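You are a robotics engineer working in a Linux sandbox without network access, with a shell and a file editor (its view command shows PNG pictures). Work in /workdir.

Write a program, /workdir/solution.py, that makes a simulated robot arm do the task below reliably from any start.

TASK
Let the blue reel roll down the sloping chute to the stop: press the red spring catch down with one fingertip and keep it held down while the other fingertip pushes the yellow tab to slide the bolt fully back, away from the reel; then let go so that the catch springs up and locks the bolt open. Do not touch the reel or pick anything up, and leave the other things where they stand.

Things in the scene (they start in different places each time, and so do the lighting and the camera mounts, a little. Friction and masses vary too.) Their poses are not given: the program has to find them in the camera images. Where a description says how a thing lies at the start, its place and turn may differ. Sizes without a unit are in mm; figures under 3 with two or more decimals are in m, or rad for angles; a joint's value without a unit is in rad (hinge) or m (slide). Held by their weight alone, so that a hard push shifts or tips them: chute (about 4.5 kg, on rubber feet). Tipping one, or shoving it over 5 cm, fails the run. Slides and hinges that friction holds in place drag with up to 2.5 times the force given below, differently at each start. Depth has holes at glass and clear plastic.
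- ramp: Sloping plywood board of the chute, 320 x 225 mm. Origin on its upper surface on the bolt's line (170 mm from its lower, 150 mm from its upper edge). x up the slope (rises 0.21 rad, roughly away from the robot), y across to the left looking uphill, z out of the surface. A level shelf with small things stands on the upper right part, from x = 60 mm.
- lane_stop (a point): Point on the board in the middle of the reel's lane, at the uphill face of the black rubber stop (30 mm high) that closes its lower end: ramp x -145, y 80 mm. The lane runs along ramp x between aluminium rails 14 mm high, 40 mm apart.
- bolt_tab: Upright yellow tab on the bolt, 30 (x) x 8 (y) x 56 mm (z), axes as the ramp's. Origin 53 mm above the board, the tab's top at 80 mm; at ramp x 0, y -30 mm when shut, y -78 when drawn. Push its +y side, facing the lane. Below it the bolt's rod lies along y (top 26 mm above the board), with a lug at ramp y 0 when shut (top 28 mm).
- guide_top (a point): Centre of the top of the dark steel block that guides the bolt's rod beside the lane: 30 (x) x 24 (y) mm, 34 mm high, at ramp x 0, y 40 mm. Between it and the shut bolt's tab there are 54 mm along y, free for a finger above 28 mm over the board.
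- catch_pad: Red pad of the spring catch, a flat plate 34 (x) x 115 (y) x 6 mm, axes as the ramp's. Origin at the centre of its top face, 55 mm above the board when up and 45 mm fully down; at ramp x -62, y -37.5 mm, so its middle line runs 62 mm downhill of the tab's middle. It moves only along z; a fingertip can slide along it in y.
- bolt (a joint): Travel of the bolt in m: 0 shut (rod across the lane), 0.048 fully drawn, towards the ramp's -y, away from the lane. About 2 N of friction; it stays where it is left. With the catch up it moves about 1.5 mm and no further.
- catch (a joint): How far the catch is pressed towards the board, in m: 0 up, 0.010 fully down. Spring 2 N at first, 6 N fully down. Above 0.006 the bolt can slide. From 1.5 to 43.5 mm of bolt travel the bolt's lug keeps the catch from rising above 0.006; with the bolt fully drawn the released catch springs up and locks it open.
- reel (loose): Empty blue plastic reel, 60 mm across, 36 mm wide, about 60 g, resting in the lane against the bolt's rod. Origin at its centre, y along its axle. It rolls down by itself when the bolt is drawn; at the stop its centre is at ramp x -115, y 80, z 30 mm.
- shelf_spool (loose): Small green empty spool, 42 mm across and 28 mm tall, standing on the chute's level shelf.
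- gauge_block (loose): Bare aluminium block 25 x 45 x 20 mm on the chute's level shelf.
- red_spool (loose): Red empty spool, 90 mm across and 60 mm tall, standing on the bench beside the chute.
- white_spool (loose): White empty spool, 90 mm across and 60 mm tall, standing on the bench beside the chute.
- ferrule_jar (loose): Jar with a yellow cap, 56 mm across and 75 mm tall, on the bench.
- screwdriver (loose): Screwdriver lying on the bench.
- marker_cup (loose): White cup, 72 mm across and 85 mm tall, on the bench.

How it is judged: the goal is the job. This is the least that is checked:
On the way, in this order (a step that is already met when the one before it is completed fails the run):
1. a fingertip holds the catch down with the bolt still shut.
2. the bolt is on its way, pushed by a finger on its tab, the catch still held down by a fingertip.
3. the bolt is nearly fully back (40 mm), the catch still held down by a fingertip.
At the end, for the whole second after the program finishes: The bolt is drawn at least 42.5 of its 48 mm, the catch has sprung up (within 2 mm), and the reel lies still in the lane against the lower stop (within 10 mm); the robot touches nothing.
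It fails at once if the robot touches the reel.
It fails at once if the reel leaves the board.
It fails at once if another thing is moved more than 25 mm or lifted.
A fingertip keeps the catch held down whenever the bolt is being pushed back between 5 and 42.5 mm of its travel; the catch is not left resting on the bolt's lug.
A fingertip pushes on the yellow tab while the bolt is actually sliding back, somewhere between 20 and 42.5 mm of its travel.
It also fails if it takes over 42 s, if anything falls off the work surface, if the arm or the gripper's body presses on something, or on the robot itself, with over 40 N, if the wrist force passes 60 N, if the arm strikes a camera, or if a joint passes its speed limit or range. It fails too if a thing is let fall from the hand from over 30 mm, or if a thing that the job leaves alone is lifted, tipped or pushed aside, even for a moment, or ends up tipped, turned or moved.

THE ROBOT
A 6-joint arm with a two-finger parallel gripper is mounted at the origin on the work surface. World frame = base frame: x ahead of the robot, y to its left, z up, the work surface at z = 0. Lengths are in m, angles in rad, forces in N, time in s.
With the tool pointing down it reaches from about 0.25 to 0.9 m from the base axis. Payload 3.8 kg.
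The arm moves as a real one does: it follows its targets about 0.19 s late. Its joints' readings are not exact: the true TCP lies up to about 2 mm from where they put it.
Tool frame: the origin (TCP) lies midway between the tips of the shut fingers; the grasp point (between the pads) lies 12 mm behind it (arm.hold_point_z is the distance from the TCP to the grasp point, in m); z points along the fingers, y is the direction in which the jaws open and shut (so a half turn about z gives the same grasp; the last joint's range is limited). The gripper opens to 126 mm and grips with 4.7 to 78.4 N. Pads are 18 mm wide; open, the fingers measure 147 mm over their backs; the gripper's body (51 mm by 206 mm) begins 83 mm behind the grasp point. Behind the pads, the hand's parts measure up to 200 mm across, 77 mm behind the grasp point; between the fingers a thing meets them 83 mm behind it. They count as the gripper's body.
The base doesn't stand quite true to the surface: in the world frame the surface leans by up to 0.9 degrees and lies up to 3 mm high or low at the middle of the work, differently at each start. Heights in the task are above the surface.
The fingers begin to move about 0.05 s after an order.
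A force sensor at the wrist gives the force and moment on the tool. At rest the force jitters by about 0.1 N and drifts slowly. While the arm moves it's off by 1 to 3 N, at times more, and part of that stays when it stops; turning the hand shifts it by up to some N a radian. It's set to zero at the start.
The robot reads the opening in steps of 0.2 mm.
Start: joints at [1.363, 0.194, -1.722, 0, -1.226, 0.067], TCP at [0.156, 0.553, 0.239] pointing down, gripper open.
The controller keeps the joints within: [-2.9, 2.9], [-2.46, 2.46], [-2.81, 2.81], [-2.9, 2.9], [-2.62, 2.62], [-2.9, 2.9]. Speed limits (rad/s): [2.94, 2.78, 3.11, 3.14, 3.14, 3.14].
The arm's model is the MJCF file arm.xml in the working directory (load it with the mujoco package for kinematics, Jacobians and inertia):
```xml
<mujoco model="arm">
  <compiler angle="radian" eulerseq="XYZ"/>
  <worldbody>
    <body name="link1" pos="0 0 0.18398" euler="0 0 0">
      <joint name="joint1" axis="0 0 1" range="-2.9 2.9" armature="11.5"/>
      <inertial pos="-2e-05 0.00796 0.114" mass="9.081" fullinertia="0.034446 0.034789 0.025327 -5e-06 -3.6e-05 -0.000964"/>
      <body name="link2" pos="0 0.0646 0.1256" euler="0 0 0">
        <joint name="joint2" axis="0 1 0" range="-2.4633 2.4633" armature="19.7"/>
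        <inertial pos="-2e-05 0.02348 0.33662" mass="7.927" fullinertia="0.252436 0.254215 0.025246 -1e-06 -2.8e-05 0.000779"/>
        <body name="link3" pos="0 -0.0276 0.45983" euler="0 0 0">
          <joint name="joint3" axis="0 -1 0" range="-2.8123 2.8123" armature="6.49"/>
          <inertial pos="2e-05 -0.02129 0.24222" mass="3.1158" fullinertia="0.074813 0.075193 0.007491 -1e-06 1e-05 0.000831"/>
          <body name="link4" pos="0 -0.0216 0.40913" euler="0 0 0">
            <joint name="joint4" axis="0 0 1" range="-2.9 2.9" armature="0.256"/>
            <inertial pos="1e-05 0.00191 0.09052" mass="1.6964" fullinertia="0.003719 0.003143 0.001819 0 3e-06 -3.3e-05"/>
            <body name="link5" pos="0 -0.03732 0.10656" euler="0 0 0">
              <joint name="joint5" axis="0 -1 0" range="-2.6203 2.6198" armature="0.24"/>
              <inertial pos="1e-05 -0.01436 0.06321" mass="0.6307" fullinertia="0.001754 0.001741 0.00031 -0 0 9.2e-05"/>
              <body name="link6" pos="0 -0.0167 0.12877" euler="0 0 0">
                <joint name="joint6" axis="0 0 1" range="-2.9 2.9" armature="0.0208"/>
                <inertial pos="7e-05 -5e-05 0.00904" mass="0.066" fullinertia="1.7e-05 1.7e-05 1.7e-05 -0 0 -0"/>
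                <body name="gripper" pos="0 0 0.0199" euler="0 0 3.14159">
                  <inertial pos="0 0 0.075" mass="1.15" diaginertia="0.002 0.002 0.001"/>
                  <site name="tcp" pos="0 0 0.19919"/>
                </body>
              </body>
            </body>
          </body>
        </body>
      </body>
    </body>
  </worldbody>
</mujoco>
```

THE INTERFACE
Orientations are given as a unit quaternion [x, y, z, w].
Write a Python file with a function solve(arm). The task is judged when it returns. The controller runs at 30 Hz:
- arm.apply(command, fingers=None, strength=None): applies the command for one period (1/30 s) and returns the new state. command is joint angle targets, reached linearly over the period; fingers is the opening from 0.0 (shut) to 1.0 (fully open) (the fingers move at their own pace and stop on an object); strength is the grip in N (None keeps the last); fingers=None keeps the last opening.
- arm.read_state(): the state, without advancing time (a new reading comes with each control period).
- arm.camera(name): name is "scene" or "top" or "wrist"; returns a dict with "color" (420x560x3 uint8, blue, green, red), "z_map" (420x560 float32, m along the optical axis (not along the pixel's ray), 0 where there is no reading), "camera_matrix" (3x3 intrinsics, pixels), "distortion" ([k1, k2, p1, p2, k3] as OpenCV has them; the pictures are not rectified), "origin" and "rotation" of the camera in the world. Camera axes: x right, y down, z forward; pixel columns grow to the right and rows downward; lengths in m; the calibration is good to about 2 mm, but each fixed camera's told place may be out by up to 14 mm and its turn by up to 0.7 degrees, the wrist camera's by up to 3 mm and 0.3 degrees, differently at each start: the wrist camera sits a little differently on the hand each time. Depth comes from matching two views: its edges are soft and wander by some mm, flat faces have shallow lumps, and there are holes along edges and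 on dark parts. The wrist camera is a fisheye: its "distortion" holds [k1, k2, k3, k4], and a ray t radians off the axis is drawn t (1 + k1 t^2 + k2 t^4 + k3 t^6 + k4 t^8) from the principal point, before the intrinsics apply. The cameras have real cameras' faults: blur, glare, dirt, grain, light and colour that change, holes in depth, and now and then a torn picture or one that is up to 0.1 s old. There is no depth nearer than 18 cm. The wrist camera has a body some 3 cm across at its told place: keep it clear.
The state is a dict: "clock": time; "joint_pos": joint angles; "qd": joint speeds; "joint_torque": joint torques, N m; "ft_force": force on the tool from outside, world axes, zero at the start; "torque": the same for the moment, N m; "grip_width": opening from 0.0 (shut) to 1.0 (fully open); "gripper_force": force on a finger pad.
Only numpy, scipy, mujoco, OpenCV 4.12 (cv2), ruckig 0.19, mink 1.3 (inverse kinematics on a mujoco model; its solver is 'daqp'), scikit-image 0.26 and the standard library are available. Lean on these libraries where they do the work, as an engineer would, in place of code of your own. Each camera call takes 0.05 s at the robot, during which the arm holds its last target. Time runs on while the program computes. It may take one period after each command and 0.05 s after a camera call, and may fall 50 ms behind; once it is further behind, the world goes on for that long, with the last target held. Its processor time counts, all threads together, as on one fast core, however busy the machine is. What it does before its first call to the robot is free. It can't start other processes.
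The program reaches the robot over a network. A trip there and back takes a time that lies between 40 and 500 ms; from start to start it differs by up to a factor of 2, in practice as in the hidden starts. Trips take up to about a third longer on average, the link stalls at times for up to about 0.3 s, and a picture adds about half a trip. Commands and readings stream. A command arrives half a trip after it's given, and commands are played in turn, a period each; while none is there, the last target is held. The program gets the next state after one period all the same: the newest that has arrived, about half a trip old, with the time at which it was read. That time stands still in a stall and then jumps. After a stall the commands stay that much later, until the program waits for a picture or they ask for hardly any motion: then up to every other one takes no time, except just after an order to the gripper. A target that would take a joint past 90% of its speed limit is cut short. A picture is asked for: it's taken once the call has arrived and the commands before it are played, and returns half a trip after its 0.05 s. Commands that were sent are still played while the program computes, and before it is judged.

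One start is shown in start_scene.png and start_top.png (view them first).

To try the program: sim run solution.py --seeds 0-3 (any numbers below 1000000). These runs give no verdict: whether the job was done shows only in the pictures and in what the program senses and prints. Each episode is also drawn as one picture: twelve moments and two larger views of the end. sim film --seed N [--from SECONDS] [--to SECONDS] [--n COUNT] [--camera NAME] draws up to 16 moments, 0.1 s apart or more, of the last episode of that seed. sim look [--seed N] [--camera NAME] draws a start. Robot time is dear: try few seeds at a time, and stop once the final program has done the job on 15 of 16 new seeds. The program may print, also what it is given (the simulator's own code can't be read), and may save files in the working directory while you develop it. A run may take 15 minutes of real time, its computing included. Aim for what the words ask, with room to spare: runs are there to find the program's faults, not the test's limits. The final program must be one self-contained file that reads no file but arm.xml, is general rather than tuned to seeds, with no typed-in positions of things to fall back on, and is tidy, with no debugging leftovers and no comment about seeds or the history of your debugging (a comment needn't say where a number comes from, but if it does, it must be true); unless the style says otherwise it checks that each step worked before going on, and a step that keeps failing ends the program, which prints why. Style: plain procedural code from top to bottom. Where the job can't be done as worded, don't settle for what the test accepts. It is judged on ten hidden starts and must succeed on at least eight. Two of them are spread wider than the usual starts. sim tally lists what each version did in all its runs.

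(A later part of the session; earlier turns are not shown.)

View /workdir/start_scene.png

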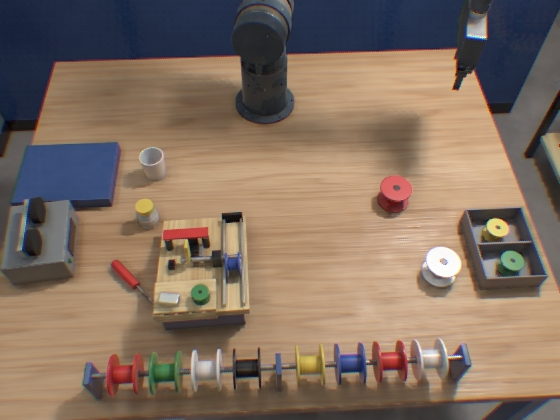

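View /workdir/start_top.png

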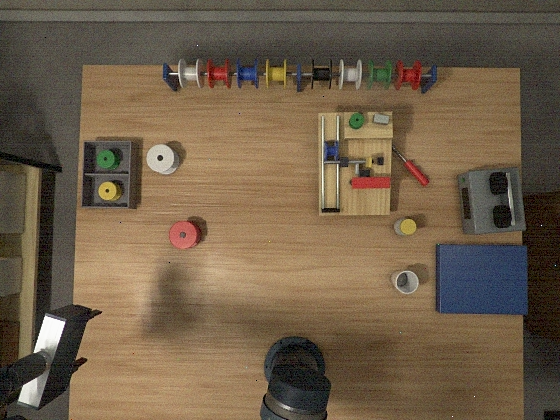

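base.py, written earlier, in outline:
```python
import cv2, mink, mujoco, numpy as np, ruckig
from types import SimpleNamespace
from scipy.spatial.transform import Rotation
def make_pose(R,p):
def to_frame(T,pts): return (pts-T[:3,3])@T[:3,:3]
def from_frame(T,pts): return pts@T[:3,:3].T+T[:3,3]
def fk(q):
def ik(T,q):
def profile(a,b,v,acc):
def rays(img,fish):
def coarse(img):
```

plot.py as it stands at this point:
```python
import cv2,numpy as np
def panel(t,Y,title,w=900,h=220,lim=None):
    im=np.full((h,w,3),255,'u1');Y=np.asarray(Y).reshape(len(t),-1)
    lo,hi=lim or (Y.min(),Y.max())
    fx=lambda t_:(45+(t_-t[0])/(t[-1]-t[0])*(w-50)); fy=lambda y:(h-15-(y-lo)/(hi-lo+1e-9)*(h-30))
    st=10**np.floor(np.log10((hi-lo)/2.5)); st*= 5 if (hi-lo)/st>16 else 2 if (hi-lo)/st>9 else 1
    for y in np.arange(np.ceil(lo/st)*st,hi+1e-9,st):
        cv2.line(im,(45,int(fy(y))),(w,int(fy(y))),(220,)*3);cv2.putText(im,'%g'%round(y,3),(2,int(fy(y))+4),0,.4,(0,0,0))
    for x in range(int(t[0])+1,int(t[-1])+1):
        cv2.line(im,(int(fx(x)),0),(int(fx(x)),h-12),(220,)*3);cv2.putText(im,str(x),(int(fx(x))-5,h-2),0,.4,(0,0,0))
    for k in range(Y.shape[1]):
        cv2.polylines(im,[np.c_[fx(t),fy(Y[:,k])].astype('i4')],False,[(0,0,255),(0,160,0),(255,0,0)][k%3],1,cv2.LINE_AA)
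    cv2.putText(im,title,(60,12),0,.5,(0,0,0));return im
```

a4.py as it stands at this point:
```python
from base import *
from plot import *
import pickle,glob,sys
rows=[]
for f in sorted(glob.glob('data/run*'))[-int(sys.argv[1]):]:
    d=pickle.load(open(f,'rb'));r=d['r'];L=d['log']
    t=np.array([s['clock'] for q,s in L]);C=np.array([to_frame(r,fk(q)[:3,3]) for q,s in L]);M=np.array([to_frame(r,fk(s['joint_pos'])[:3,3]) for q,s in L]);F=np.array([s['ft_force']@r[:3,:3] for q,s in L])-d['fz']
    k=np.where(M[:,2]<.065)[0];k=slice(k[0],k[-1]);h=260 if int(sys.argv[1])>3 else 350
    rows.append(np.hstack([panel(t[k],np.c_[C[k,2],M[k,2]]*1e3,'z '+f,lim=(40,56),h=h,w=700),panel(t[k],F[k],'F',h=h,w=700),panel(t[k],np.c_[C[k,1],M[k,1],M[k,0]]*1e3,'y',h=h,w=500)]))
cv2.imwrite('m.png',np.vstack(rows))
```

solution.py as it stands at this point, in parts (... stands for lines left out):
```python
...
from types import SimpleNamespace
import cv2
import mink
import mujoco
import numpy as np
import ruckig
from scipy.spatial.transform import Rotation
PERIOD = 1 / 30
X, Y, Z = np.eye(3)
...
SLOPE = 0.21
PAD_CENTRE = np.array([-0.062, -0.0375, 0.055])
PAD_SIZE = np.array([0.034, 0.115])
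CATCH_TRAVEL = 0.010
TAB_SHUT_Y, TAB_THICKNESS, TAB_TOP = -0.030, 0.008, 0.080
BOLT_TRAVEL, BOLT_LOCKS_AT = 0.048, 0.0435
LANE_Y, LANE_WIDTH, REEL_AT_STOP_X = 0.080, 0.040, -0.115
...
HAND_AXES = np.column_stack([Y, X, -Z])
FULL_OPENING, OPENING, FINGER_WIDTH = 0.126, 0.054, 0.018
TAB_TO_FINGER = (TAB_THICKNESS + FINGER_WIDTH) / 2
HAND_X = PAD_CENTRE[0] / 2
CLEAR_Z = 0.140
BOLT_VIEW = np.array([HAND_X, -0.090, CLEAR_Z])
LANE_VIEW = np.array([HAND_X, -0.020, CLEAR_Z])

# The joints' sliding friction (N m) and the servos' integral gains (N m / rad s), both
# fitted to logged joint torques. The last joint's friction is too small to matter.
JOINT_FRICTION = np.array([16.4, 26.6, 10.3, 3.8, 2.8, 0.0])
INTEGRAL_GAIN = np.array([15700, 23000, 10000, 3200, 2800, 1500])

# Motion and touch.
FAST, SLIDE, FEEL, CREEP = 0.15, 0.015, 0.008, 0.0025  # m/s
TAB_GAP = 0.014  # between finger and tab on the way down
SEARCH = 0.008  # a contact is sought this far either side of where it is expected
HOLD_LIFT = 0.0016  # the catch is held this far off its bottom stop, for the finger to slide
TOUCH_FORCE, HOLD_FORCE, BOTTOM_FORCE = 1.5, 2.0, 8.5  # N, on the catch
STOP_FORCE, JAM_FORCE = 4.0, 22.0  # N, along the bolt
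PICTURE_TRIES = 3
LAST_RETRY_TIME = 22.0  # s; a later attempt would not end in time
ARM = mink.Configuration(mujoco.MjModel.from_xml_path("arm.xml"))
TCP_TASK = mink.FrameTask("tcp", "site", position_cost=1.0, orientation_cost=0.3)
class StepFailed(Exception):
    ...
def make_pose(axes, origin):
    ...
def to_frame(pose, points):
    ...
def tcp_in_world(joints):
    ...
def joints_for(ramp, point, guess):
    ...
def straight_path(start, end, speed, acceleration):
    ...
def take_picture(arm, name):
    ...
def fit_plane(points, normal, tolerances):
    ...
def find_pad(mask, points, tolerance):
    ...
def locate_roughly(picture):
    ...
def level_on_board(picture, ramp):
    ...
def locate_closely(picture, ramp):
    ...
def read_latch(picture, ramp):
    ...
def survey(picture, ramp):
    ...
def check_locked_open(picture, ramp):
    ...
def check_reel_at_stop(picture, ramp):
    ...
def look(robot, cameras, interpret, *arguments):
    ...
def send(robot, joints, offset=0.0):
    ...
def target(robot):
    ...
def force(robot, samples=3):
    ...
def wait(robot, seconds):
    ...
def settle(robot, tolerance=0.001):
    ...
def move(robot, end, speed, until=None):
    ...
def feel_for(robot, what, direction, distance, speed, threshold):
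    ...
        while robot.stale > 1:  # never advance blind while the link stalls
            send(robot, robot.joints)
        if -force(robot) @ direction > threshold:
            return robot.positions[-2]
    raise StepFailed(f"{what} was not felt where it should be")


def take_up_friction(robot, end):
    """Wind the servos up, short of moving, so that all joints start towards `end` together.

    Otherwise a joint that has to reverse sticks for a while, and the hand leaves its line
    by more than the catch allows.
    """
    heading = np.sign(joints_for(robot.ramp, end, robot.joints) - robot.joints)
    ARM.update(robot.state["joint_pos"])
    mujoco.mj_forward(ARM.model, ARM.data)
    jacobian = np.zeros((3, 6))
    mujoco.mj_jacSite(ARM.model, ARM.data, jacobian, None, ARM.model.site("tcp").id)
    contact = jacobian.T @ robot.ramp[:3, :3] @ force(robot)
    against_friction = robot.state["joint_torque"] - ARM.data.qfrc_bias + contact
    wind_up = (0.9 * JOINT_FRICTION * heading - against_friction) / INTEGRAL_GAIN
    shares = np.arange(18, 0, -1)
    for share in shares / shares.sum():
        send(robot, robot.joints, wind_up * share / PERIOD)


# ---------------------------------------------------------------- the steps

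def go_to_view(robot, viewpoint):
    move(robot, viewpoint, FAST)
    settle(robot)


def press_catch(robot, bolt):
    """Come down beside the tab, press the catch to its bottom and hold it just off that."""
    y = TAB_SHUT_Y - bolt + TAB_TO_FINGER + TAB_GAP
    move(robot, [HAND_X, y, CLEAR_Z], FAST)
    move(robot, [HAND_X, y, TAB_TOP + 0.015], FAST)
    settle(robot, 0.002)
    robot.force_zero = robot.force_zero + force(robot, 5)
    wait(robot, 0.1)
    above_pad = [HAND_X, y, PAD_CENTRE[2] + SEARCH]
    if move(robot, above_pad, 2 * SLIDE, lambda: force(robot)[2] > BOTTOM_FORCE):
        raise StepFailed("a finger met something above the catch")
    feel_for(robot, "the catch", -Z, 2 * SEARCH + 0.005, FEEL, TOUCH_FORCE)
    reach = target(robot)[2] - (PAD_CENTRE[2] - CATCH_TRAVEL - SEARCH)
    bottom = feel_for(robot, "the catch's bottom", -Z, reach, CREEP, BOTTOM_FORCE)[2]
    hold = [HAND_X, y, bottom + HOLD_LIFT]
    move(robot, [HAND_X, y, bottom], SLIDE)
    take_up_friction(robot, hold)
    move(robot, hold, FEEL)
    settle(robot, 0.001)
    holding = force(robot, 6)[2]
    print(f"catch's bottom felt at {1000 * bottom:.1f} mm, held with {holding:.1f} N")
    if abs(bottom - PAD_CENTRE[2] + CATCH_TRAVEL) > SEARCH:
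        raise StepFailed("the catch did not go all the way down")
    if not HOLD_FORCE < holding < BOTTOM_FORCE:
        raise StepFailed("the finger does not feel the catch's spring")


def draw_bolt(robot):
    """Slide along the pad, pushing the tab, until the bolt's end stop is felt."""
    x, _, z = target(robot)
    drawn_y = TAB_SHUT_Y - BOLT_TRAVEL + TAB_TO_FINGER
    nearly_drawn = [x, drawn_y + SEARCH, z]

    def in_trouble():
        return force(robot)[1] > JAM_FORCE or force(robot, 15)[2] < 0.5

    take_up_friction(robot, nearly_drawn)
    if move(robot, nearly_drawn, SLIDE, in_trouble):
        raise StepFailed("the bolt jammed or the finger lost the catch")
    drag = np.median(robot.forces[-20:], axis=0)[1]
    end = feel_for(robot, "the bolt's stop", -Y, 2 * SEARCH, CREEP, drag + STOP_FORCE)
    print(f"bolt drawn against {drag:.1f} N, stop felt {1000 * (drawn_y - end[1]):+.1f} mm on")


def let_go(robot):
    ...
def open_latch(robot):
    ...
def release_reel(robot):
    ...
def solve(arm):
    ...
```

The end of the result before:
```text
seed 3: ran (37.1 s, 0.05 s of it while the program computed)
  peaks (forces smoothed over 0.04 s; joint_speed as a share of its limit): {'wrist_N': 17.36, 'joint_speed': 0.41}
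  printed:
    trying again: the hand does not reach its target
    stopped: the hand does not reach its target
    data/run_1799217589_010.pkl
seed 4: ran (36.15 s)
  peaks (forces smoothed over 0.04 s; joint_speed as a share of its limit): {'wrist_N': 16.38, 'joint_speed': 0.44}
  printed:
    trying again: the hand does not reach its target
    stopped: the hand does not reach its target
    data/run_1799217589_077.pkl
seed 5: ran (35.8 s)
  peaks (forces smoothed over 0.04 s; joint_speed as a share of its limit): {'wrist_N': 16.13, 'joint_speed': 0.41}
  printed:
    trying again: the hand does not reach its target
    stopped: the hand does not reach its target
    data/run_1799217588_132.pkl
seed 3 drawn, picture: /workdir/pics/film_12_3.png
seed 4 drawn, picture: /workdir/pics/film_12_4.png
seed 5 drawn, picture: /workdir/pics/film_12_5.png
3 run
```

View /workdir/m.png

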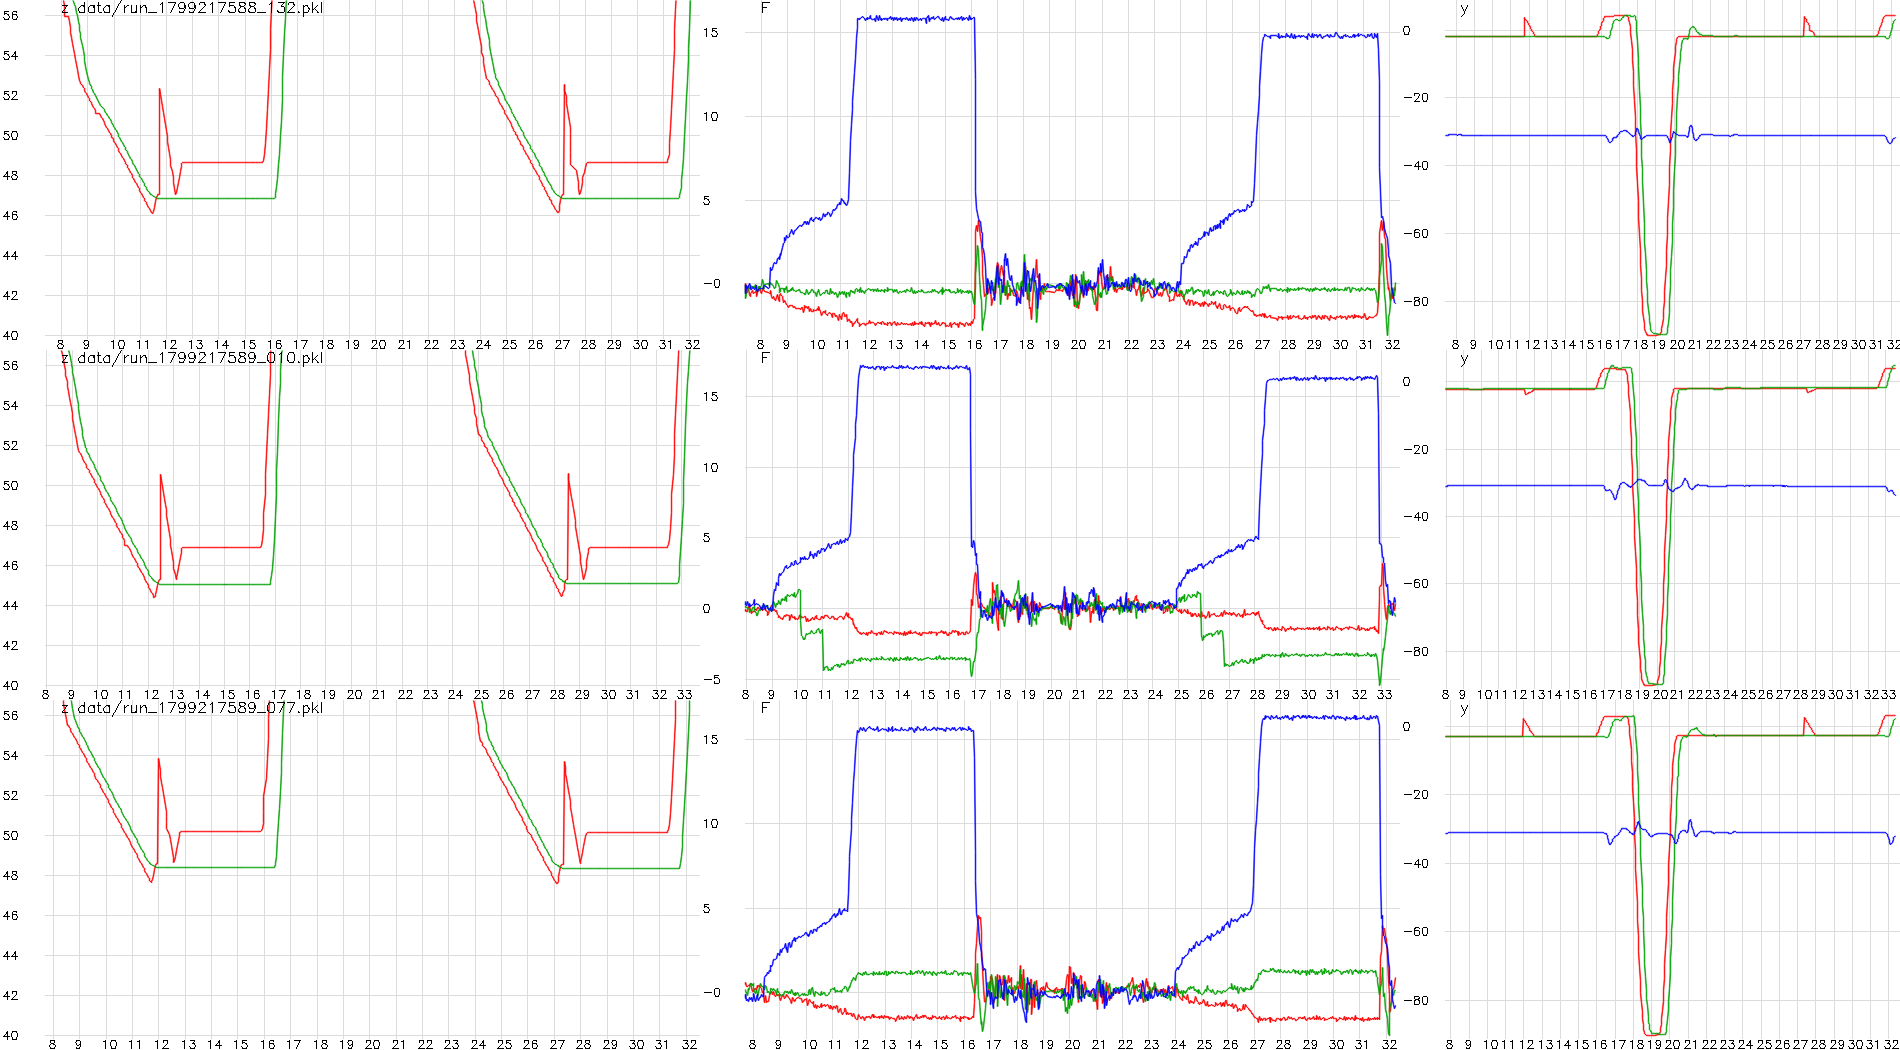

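```bash
cd /workdir; cat > a7.py <<'E'
from base import *
from plot import *
import pickle,glob,sys
D=mujoco.MjData(MODEL)
cols=[]
fs=sorted(glob.glob('data/run*'))
for f,a,b in [(fs[int(sys.argv[i])],float(sys.argv[i+1]),float(sys.argv[i+2])) for i in range(1,len(sys.argv),3)]:
    d=pickle.load(open(f,'rb'));L=d['log']
    t=np.array([s['clock'] for q,s in L]);C=np.array([q for q,s in L]);M=np.array([s['joint_pos'] for q,s in L]);T=np.array([s['joint_torque'] for q,s in L]);F=np.array([s['ft_force'] for q,s in L])
    G=[]
    for q in M:
        D.qpos[:]=q;mujoco.mj_forward(MODEL,D);G.append(D.qfrc_bias.copy())
    T=T-np.array(G);k=(t>a)&(t<b)
    cols.append(np.vstack([panel(t[k],(np.c_[C[k,j],M[k,j]]-M[k,j][0])*1e3,'q%d'%(j+1),w=560) for j in range(5)]+[panel(t[k],F[k],'F',w=560)]))
    cols.append(np.vstack([panel(t[k],T[k,j],'tau%d'%(j+1),w=500) for j in range(6)]))
cv2.imwrite('m.png',np.hstack(cols))
E
python3 a7.py 3 7.5 16.8 0 7.5 12.6
```

View /workdir/m.png

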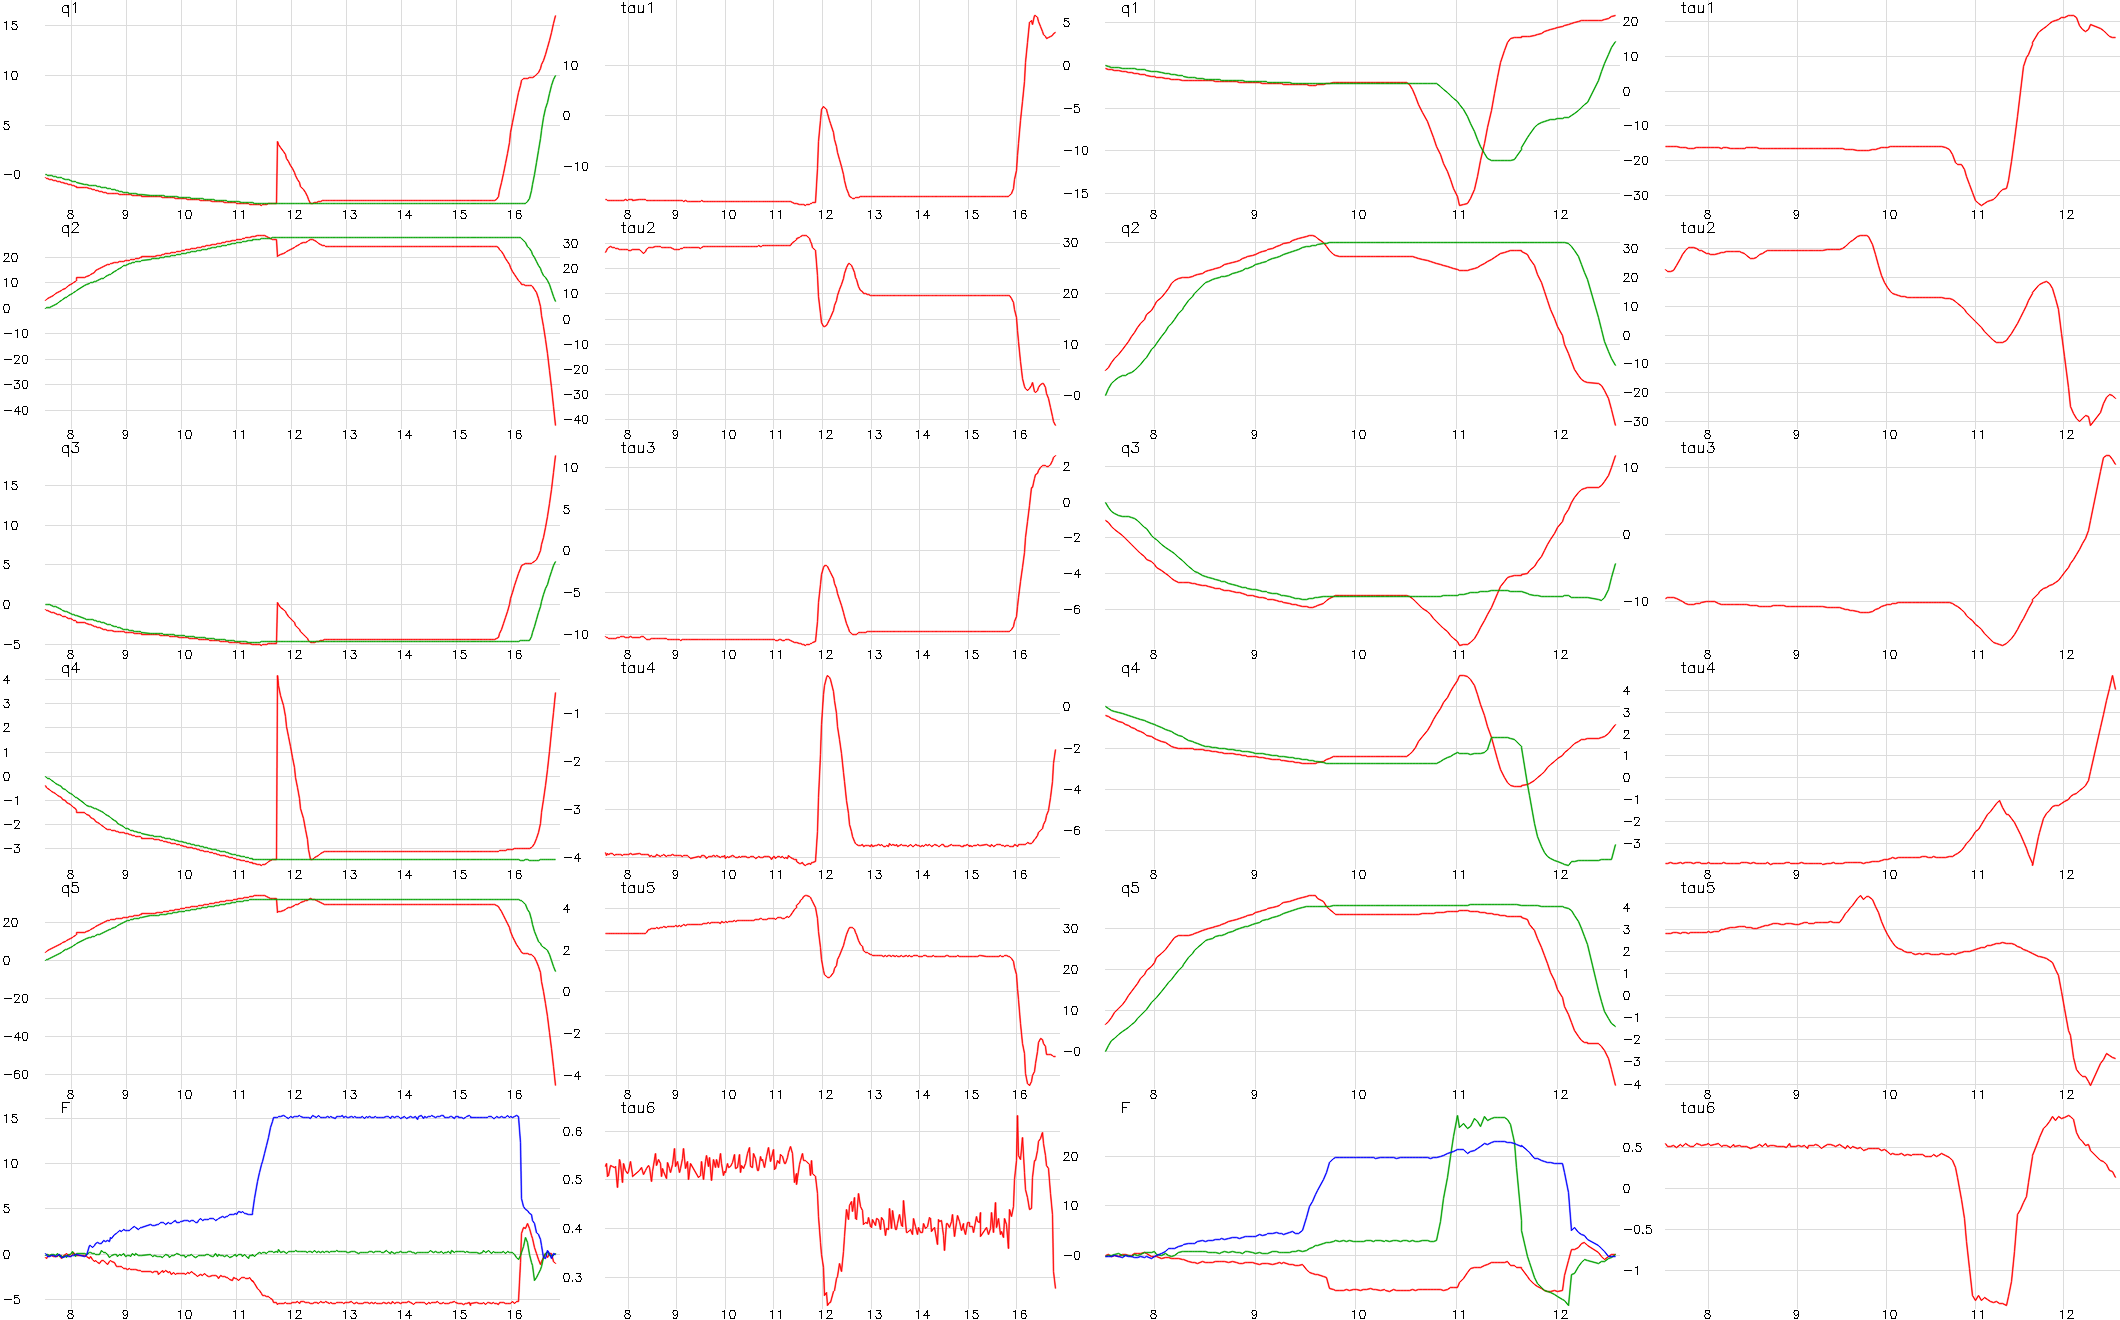

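```bash
cd /workdir; cat > a8.py <<'E'
from base import *
from plot import *
import pickle,glob,sys
np.set_printoptions(precision=2,suppress=True)
D=mujoco.MjData(MODEL)
rows=[]
for f in sorted(glob.glob('data/run*'))[3:6]:
    d=pickle.load(open(f,'rb'));L=d['log']
    t=np.array([s['clock'] for q,s in L]);C=np.array([q for q,s in L]);M=np.array([s['joint_pos'] for q,s in L]);T=np.array([s['joint_torque'] for q,s in L]);F=np.array([s['ft_force'] for q,s in L])
    G=[]
    for q in M:
        D.qpos[:]=q;mujoco.mj_forward(MODEL,D);G.append(D.qfrc_bias.copy())
    T=T-np.array(G)
    i0=np.argmax(np.linalg.norm(F,axis=1)>13)
    from scipy.signal import lfilter
    k=np.arange(i0+6,i0+60);KP=[]
    for j in range(5):
        best=None
        for lag in np.arange(0,10,.25):
          for a in (0,.3,.4,.5,.6,.7):
            c=lfilter([1-a],[1,-a],lfilter([1-a],[1,-a],C[:,j]-C[0,j]))+C[0,j]
            e=np.interp(k-lag,np.arange(len(c)),c)-M[k,j];A=np.c_[e,np.ones(len(k))]
            x=np.linalg.lstsq(A,T[k,j],rcond=None)[0];r=np.std(A@x-T[k,j])
            if best is None or r<best[0]:best=r,lag,a,x
        print(j+1,best);KP.append(best[3][0])
        if j==1: LAG,AA=best[1:3]
    KP=np.array([3140,4600,2000,600,540.])
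    c=lfilter([1-AA],[1,-AA],lfilter([1-AA],[1,-AA],C-C[0],axis=0),axis=0)+C[0]
    E=np.array([np.interp(np.arange(len(c))-LAG,np.arange(len(c)),c[:,j])-M[:,j] for j in range(5)]).T
    I=T[:,:5]-KP*E;k=np.arange(i0-130,i0+10)
    rows.append(np.hstack([panel(t[k],np.c_[T[k,j],I[k,j]],'tau,I %d'%(j+1),w=550,h=300) for j in (1,2,4)]+[panel(t[k],np.linalg.norm(F[k],axis=1),'F',w=550,h=300)]))
cv2.imwrite('m.png',np.vstack(rows))
E
python3 a8.py
```

View /workdir/m.png

```text
1 (np.float64(0.11444631043190746), np.float64(4.0), 0.5, array([3956.05,  -16.87]))
2 (np.float64(0.42975168389354657), np.float64(4.25), 0.5, array([5730.73,   28.17]))
3 (np.float64(0.10182316975032935), np.float64(3.75), 0.6, array([2518.34,  -10.09]))
4 (np.float64(0.07588138512421082), np.float64(4.75), 0.6, array([709.26,  -3.94]))
5 (np.float64(0.05866997646612016), np.float64(3.5), 0.7, array([690.87,   3.66]))
1 (np.float64(0.029538033697105948), np.float64(3.5), 0.5, array([3922.8 ,   -9.52]))
2 (np.float64(0.9278549029882874), np.float64(3.75), 0.5, array([5626.38,   27.2 ]))
3 (np.float64(0.22681992167840698), np.float64(3.25), 0.6, array([2519.57,  -11.01]))
4 (np.float64(0.06655553723173921), np.float64(3.0), 0.7, array([786.37,   4.79]))
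5 (np.float64(0.09699040589819102), np.float64(4.25), 0.6, array([574.67,   2.91]))
1 (np.float64(0.7062833928820096), np.float64(3.75), 0.6, array([4305.6 ,  -16.37]))
2 (np.float64(1.644041338562552), np.float64(4.0), 0.6, array([6060.  ,   29.09]))
3 (np.float64(0.35713518771757263), np.float64(3.25), 0.7, array([2876.66,  -10.41]))
4 (np.float64(0.10024793084088307), np.float64(4.0), 0.7, array([796.56,  -3.89]))
5 (np.float64(0.16351303654900867), np.float64(4.0), 0.7, array([649.96,   3.37]))
```

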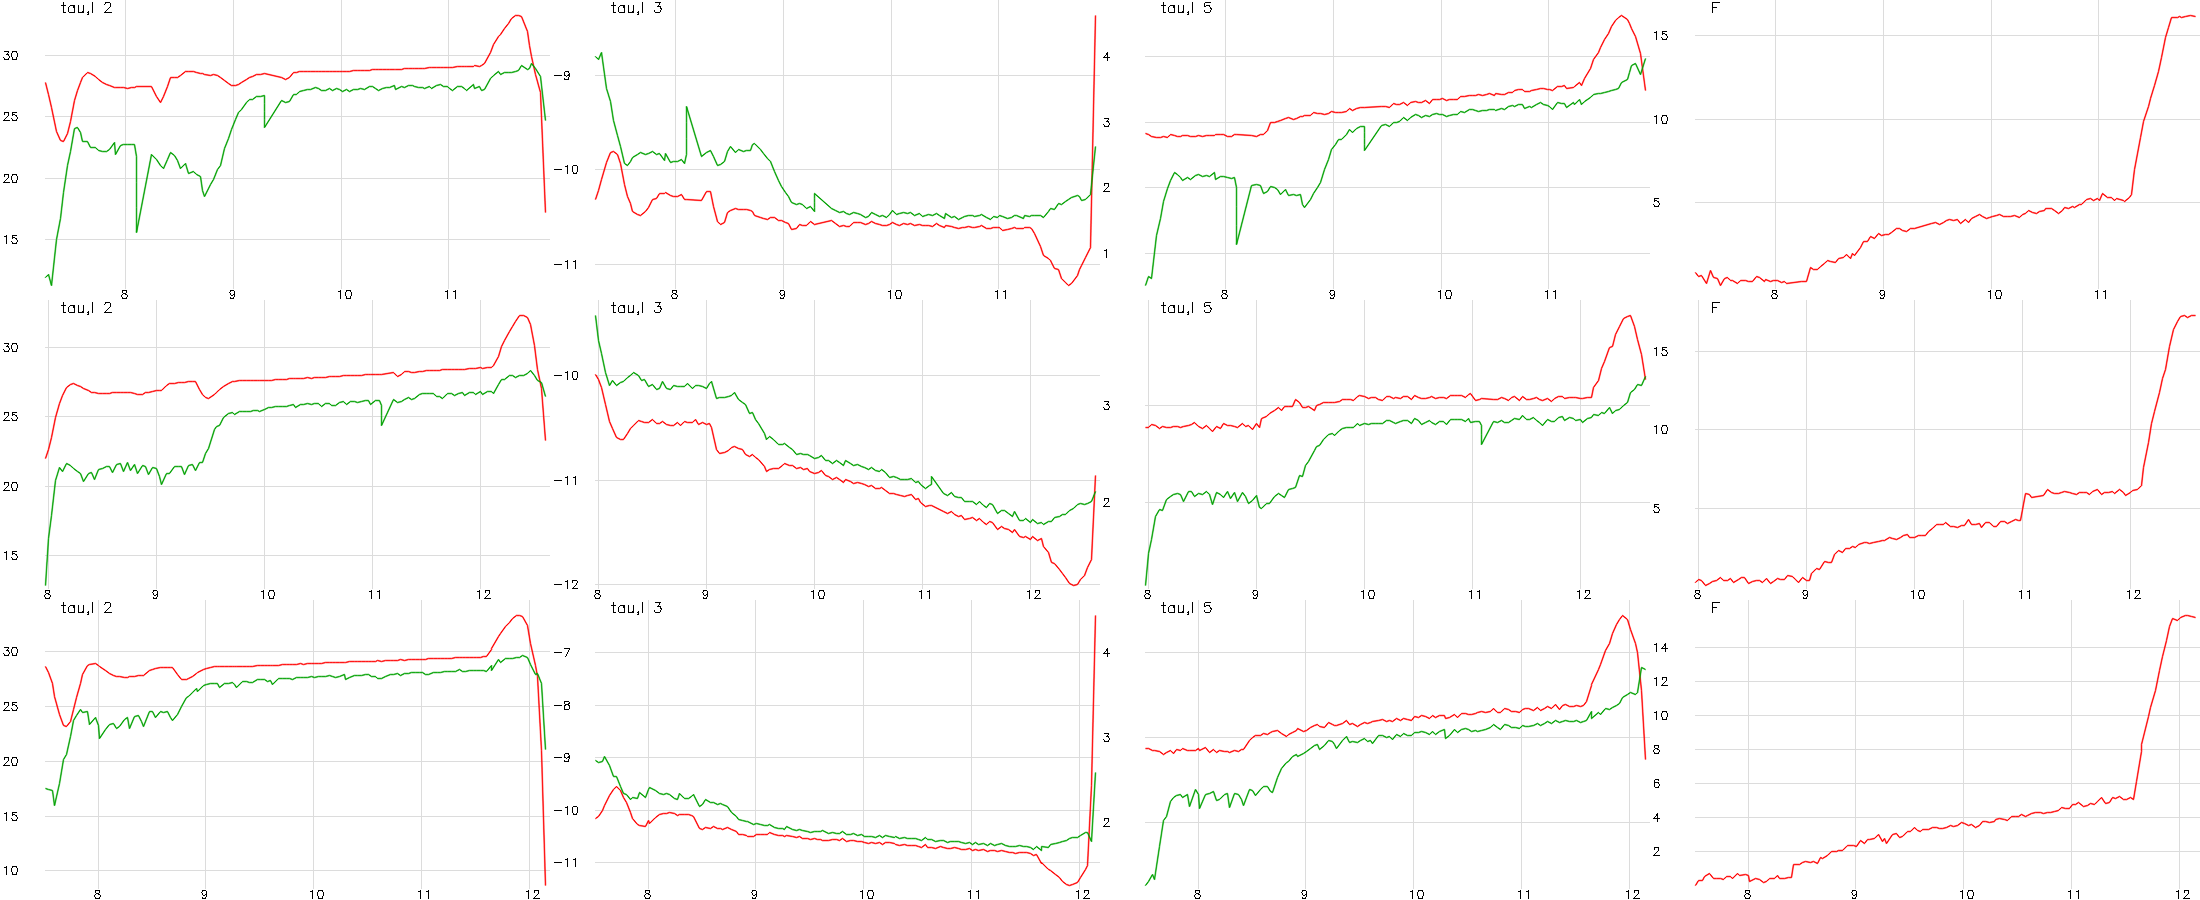

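```bash
cd /workdir; python3 - <<'E'
s=open('solution.py').read()
def between(a,b,new):
    global s
    i=s.index(a);j=s.index(b,i);s=s[:i]+new+s[j:]
between("# The joints' sliding","# Motion and touch.",'''# The joints' sliding friction (N m), the servos' integral gains (N m / rad s) and integral
# time (s), fitted to logged joint torques. The last joint's friction is too small to matter.
JOINT_FRICTION = np.array([16.4, 26.6, 10.3, 3.8, 2.8, 0.5])
INTEGRAL_GAIN = np.array([15700, 23000, 10000, 3200, 2800, 1500])
INTEGRAL_TIME = 0.25

''')
s=s.replace(" The last joint's friction is too small to matter.","")
between("def take_up_friction(","# ---------------------------------------------------------------- the steps",'''def torque_against_friction(robot):
    """What is left of each joint's torque after gravity and the force on the hand."""
    ARM.update(robot.state["joint_pos"])
    mujoco.mj_forward(ARM.model, ARM.data)
    jacobian = np.zeros((3, 6))
    mujoco.mj_jacSite(ARM.model, ARM.data, jacobian, None, ARM.model.site("tcp").id)
    contact = jacobian.T @ robot.ramp[:3, :3] @ force(robot)
    return robot.state["joint_torque"] - ARM.data.qfrc_bias + contact


def take_up_friction(robot, direction):
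    """Wind the servos up, short of moving, so that all joints set off together.

    Otherwise a joint that has to reverse sticks for a while, and the hand leaves its line
    by more than the catch allows.
    """
    ahead = joints_for(robot.ramp, target(robot) + 0.03 * direction, robot.joints)
    wanted = 0.9 * JOINT_FRICTION * np.sign(ahead - robot.joints)
    pulse = np.exp(-np.arange(0, 3 * INTEGRAL_TIME, PERIOD) / INTEGRAL_TIME)
    for _ in range(3):
        missing = wanted - torque_against_friction(robot)
        if (np.abs(missing) < 0.5 * JOINT_FRICTION)[1:3].all():  # shoulder and elbow set the height
            return
        for share in pulse / pulse.sum():
            send(robot, robot.joints, missing / INTEGRAL_GAIN * share / PERIOD)
        wait(robot, 0.2)


''')
between("    hold = [HAND_X, y, bottom","    holding =",'''    # Pressed hard, the joints stick through a small retreat, so retreat far and come back.
    move(robot, [HAND_X, y, bottom + CATCH_TRAVEL], 2 * SLIDE)
    wait(robot, 0.3)
    move(robot, [HAND_X, y, bottom + HOLD_LIFT], SLIDE)
    settle(robot, 0.0007)
''')
s=s.replace("take_up_friction(robot, nearly_drawn)","take_up_friction(robot, -Y)")
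open('solution.py','w').write(s)
E
cat solution.py tail.py > dev.py; sim run dev.py --seeds 3-5; python3 a4.py 3
```

View /workdir/m.png

```text
seed 3: ran (37.73 s)
  peaks (forces smoothed over 0.04 s; joint_speed as a share of its limit): {'wrist_N': 17.32, 'joint_speed': 0.41}
  printed:
    trying again: the hand does not reach its target
    stopped: the hand does not reach its target
    data/run_1799217715_010.pkl
seed 4: ran (30.99 s)
  peaks (forces smoothed over 0.04 s; joint_speed as a share of its limit): {'wrist_N': 20.32, 'joint_speed': 0.44}
  printed:
    catch's bottom felt at 48.6 mm, held with 4.5 N
    bolt drawn against 8.6 N, stop felt +1.3 mm on
    bolt drawn 47.4 mm, catch down 0.3 mm
    reel -2.2 mm from the stop
    done: the bolt is locked open and the reel is at the stop
    data/run_1799217712_077.pkl
seed 5: ran (29.22 s)
  peaks (forces smoothed over 0.04 s; joint_speed as a share of its limit): {'wrist_N': 18.8, 'joint_speed': 0.41}
  printed:
    catch's bottom felt at 47.1 mm, held with 4.1 N
    bolt drawn against 8.8 N, stop felt +2.0 mm on
    bolt drawn 46.9 mm, catch down 0.3 mm
    reel -2.2 mm from the stop
    done: the bolt is locked open and the reel is at the stop
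    data/run_1799217710_132.pkl
seed 3 drawn, picture: /workdir/pics/film_15_3.png
seed 4 drawn, picture: /workdir/pics/film_15_4.png
seed 5 drawn, picture: /workdir/pics/film_15_5.png
3 run
```

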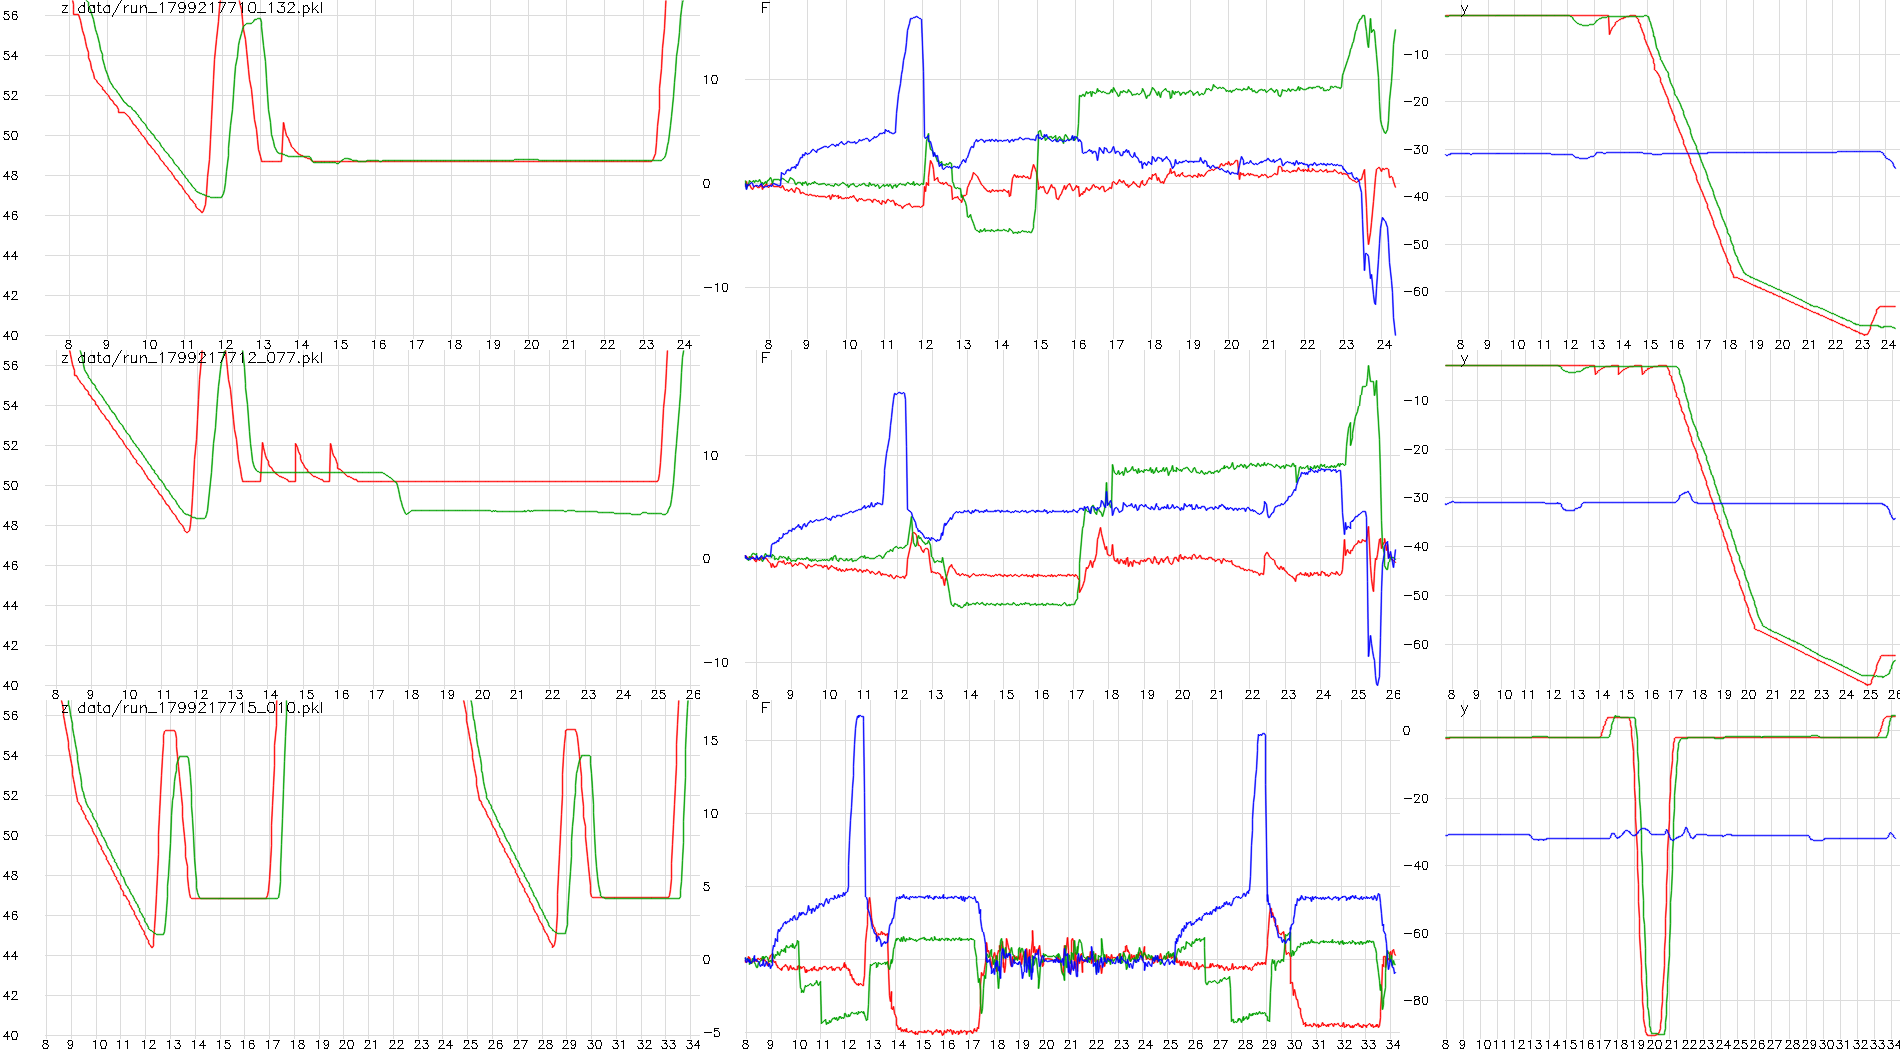

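```bash
cd /workdir; cat > a9.py <<'E'
from solution import *
np.set_printoptions(precision=2,suppress=True)
KP=np.array([3930,5750,2500,790,680,400.]);FR=np.array([16.4,26.6,10.3,3.8,2.8,.5])
def slant(ramp,hold,q):
    q=joints_for(ramp,hold,q)
    rates=np.array([joints_for(ramp,hold+0.01*a,q)-q for a in (X,Y,-Z)])[:,1:3]/0.01
    sense=np.sign(joints_for(ramp,hold-0.06*Y,q)[1]-q[1])
    out=rates[:2,0]/np.linalg.norm(rates[:2,0])
    run=np.max((0.3-sense*rates[2])/(out@rates[:2]))
    return np.append(sense*run*out,-1),rates[2]
def tipA(ramp,q):
    ARM.update(q);T=ARM.get_transform_frame_to_world('tcp','site').as_matrix();return to_frame(ramp,T[:3,3]-0.03*T[:3,1])
for px,py in((.5,0),(.6,-.2),(.6,0),(.62,.2),(.76,0)):
  for yaw in (-.6,-.35,-.15,-.05,.05,.15,.35,.6):
    ramp=make_pose(Rotation.from_euler('ZY',[yaw,-SLOPE]).as_matrix(),[px,py,.085])
    q=joints_for(ramp,BOLT_VIEW+.07*Z,np.array([1.363,.194,-1.722,0,-1.226,.067]));hold=np.array([HAND_X,-.003,.0466])
    d,r=slant(ramp,hold,q);res=[]
    for dd in (-Z,d):
        P=[hold-dd*s for s in np.linspace(.012,0,12)]+[hold-Y*s for s in np.linspace(0,.064,40)]
        Q=[]
        for p in P:q=joints_for(ramp,p,q);Q.append(q)
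        I=np.sign(Q[11]-Q[10])*FR;a=Q[11].copy();E=[]
        for c in Q[12:]:
            a=np.clip(a,c+(I-FR)/KP,c+(I+FR)/KP);E.append((tipA(ramp,a)-tipA(ramp,c))*1e3)
        E=np.array(E);res.append((E[:,2].min(),E[:,2].max(),abs(E[:,0]).max()))
    print(px,py,yaw,'dir',d,'vertical',np.array(res[0]),'slanted',np.array(res[1]),'q6 %.2f'%q[5])
E
python3 a9.py
```

```text
0.5 0 -0.6 dir [-0.73 -0.88 -1.  ] vertical [-3.62  0.    1.6 ] slanted [0.   0.22 2.11] q6 -0.71
0.5 0 -0.35 dir [-1.05 -0.63 -1.  ] vertical [-3.39  0.    1.4 ] slanted [0.   0.27 1.6 ] q6 -1.10
0.5 0 -0.15 dir [-1.24 -0.3  -1.  ] vertical [-3.17  0.    1.93] slanted [0.   0.32 1.05] q6 -1.42
0.5 0 -0.05 dir [ 0.29  0.03 -1.  ] vertical [-2.28  0.    4.98] slanted [-0.22  0.32  1.09] q6 -1.58
0.5 0 0.05 dir [ 0.29 -0.02 -1.  ] vertical [-2.37  0.    5.06] slanted [-0.18  0.    2.13] q6 -1.74
0.5 0 0.15 dir [ 0.28 -0.07 -1.  ] vertical [-3.07  0.    4.52] slanted [-0.23  0.    2.75] q6 -1.88
0.5 0 0.35 dir [ 0.25 -0.15 -1.  ] vertical [-3.28  0.    3.61] slanted [-0.61  0.    4.32] q6 -2.16
0.5 0 0.6 dir [ 0.2  -0.24 -1.  ] vertical [-3.56  0.    2.01] slanted [-0.75  0.    4.63] q6 -2.48
0.6 -0.2 -0.6 dir [-1.12 -0.48 -1.  ] vertical [-4.47  0.    1.65] slanted [0.   0.29 1.32] q6 -1.22
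0.6 -0.2 -0.35 dir [ 0.19  0.01 -1.  ] vertical [-2.38  0.    4.45] slanted [-0.02  0.33  1.58] q6 -1.60
0.6 -0.2 -0.15 dir [ 0.19 -0.05 -1.  ] vertical [-3.23  0.    3.72] slanted [-0.53  0.    4.15] q6 -1.88
0.6 -0.2 -0.05 dir [ 0.18 -0.07 -1.  ] vertical [-3.37  0.    3.24] slanted [-0.62  0.    4.51] q6 -2.01
0.6 -0.2 0.05 dir [ 0.17 -0.1  -1.  ] vertical [-3.51  0.    2.55] slanted [-0.71  0.    4.83] q6 -2.14
0.6 -0.2 0.15 dir [ 0.16 -0.13 -1.  ] vertical [-3.66  0.    1.96] slanted [-0.79  0.    5.09] q6 -2.27
0.6 -0.2 0.35 dir [ 0.14 -0.18 -1.  ] vertical [-3.95  0.    1.3 ] slanted [-0.94  0.    5.48] q6 -2.50
0.6 -0.2 0.6 dir [ 0.09 -0.25 -1.  ] vertical [-4.38  0.    2.83] slanted [-1.16  0.    6.04] q6 -2.76
0.6 0 -0.6 dir [-0.75 -0.84 -1.  ] vertical [-4.52  0.    1.92] slanted [0.   0.22 2.03] q6 -0.74
0.6 0 -0.35 dir [-1.07 -0.6  -1.  ] vertical [-4.27  0.    1.72] slanted [0.   0.27 1.52] q6 -1.11
0.6 0 -0.15 dir [-1.24 -0.29 -1.  ] vertical [-4.06  0.    2.01] slanted [0.   0.33 0.98] q6 -1.42
0.6 0 -0.05 dir [ 0.21  0.02 -1.  ] vertical [-1.67  0.    3.31] slanted [-0.38  0.31  1.2 ] q6 -1.57
0.6 0 0.05 dir [ 0.21 -0.01 -1.  ] vertical [-2.48  0.    4.64] slanted [-0.23  0.    2.84] q6 -1.71
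0.6 0 0.15 dir [ 0.21 -0.05 -1.  ] vertical [-3.15  0.    3.98] slanted [-0.5   0.    4.02] q6 -1.86
0.6 0 0.35 dir [ 0.19 -0.11 -1.  ] vertical [-3.41  0.    2.95] slanted [-0.67  0.    4.66] q6 -2.13
0.6 0 0.6 dir [ 0.16 -0.18 -1.  ] vertical [-3.76  0.    1.49] slanted [-0.86  0.    5.18] q6 -2.43
0.62 0.2 -0.6 dir [-0.35 -0.88 -1.  ] vertical [-5.25  0.    1.92] slanted [-0.  0.  0.] q6 -0.35
0.62 0.2 -0.35 dir [-0.66 -0.83 -1.  ] vertical [-5.03  0.    2.1 ] slanted [0.   0.22 2.1 ] q6 -0.67
0.62 0.2 -0.15 dir [-0.91 -0.69 -1.  ] vertical [-4.87  0.    2.03] slanted [0.   0.25 1.76] q6 -0.96
0.62 0.2 -0.05 dir [-1.03 -0.58 -1.  ] vertical [-4.76  0.    1.88] slanted [0.   0.28 1.53] q6 -1.10
0.62 0.2 0.05 dir [-1.12 -0.45 -1.  ] vertical [-4.61  0.    1.72] slanted [0.   0.3  1.28] q6 -1.25
0.62 0.2 0.15 dir [-1.2  -0.29 -1.  ] vertical [-4.52  0.    2.06] slanted [0.   0.33 0.99] q6 -1.40
0.62 0.2 0.35 dir [ 0.18 -0.01 -1.  ] vertical [-2.54  0.    4.48] slanted [0.   0.32 2.96] q6 -1.69
0.62 0.2 0.6 dir [ 0.17 -0.07 -1.  ] vertical [-3.43  0.    2.97] slanted [-0.65  0.    4.62] q6 -2.03
0.76 0 -0.6 dir [-0.68 -0.67 -1.  ] vertical [-5.97  0.    2.43] slanted [0.   0.24 1.92] q6 -0.79
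0.76 0 -0.35 dir [-0.93 -0.47 -1.  ] vertical [-5.75  0.    2.29] slanted [0.   0.3  1.48] q6 -1.14
0.76 0 -0.15 dir [-1.06 -0.22 -1.  ] vertical [-5.47  0.    2.32] slanted [0.   0.36 0.9 ] q6 -1.42
0.76 0 -0.05 dir [-1.09 -0.08 -1.  ] vertical [-1.19  0.    1.55] slanted [-0.11  0.4   0.73] q6 -1.55
0.76 0 0.05 dir [ 0.12 -0.01 -1.  ] vertical [-3.33  0.    3.85] slanted [-0.23  0.    2.85] q6 -1.69
0.76 0 0.15 dir [ 0.12 -0.02 -1.  ] vertical [-3.49  0.    3.33] slanted [-0.54  0.    4.23] q6 -1.82
0.76 0 0.35 dir [ 0.12 -0.06 -1.  ] vertical [-3.83  0.    1.85] slanted [-0.77  0.    5.17] q6 -2.08
0.76 0 0.6 dir [ 0.11 -0.11 -1.  ] vertical [-4.26  0.    1.65] slanted [-1.02  0.    6.05] q6 -2.37
```

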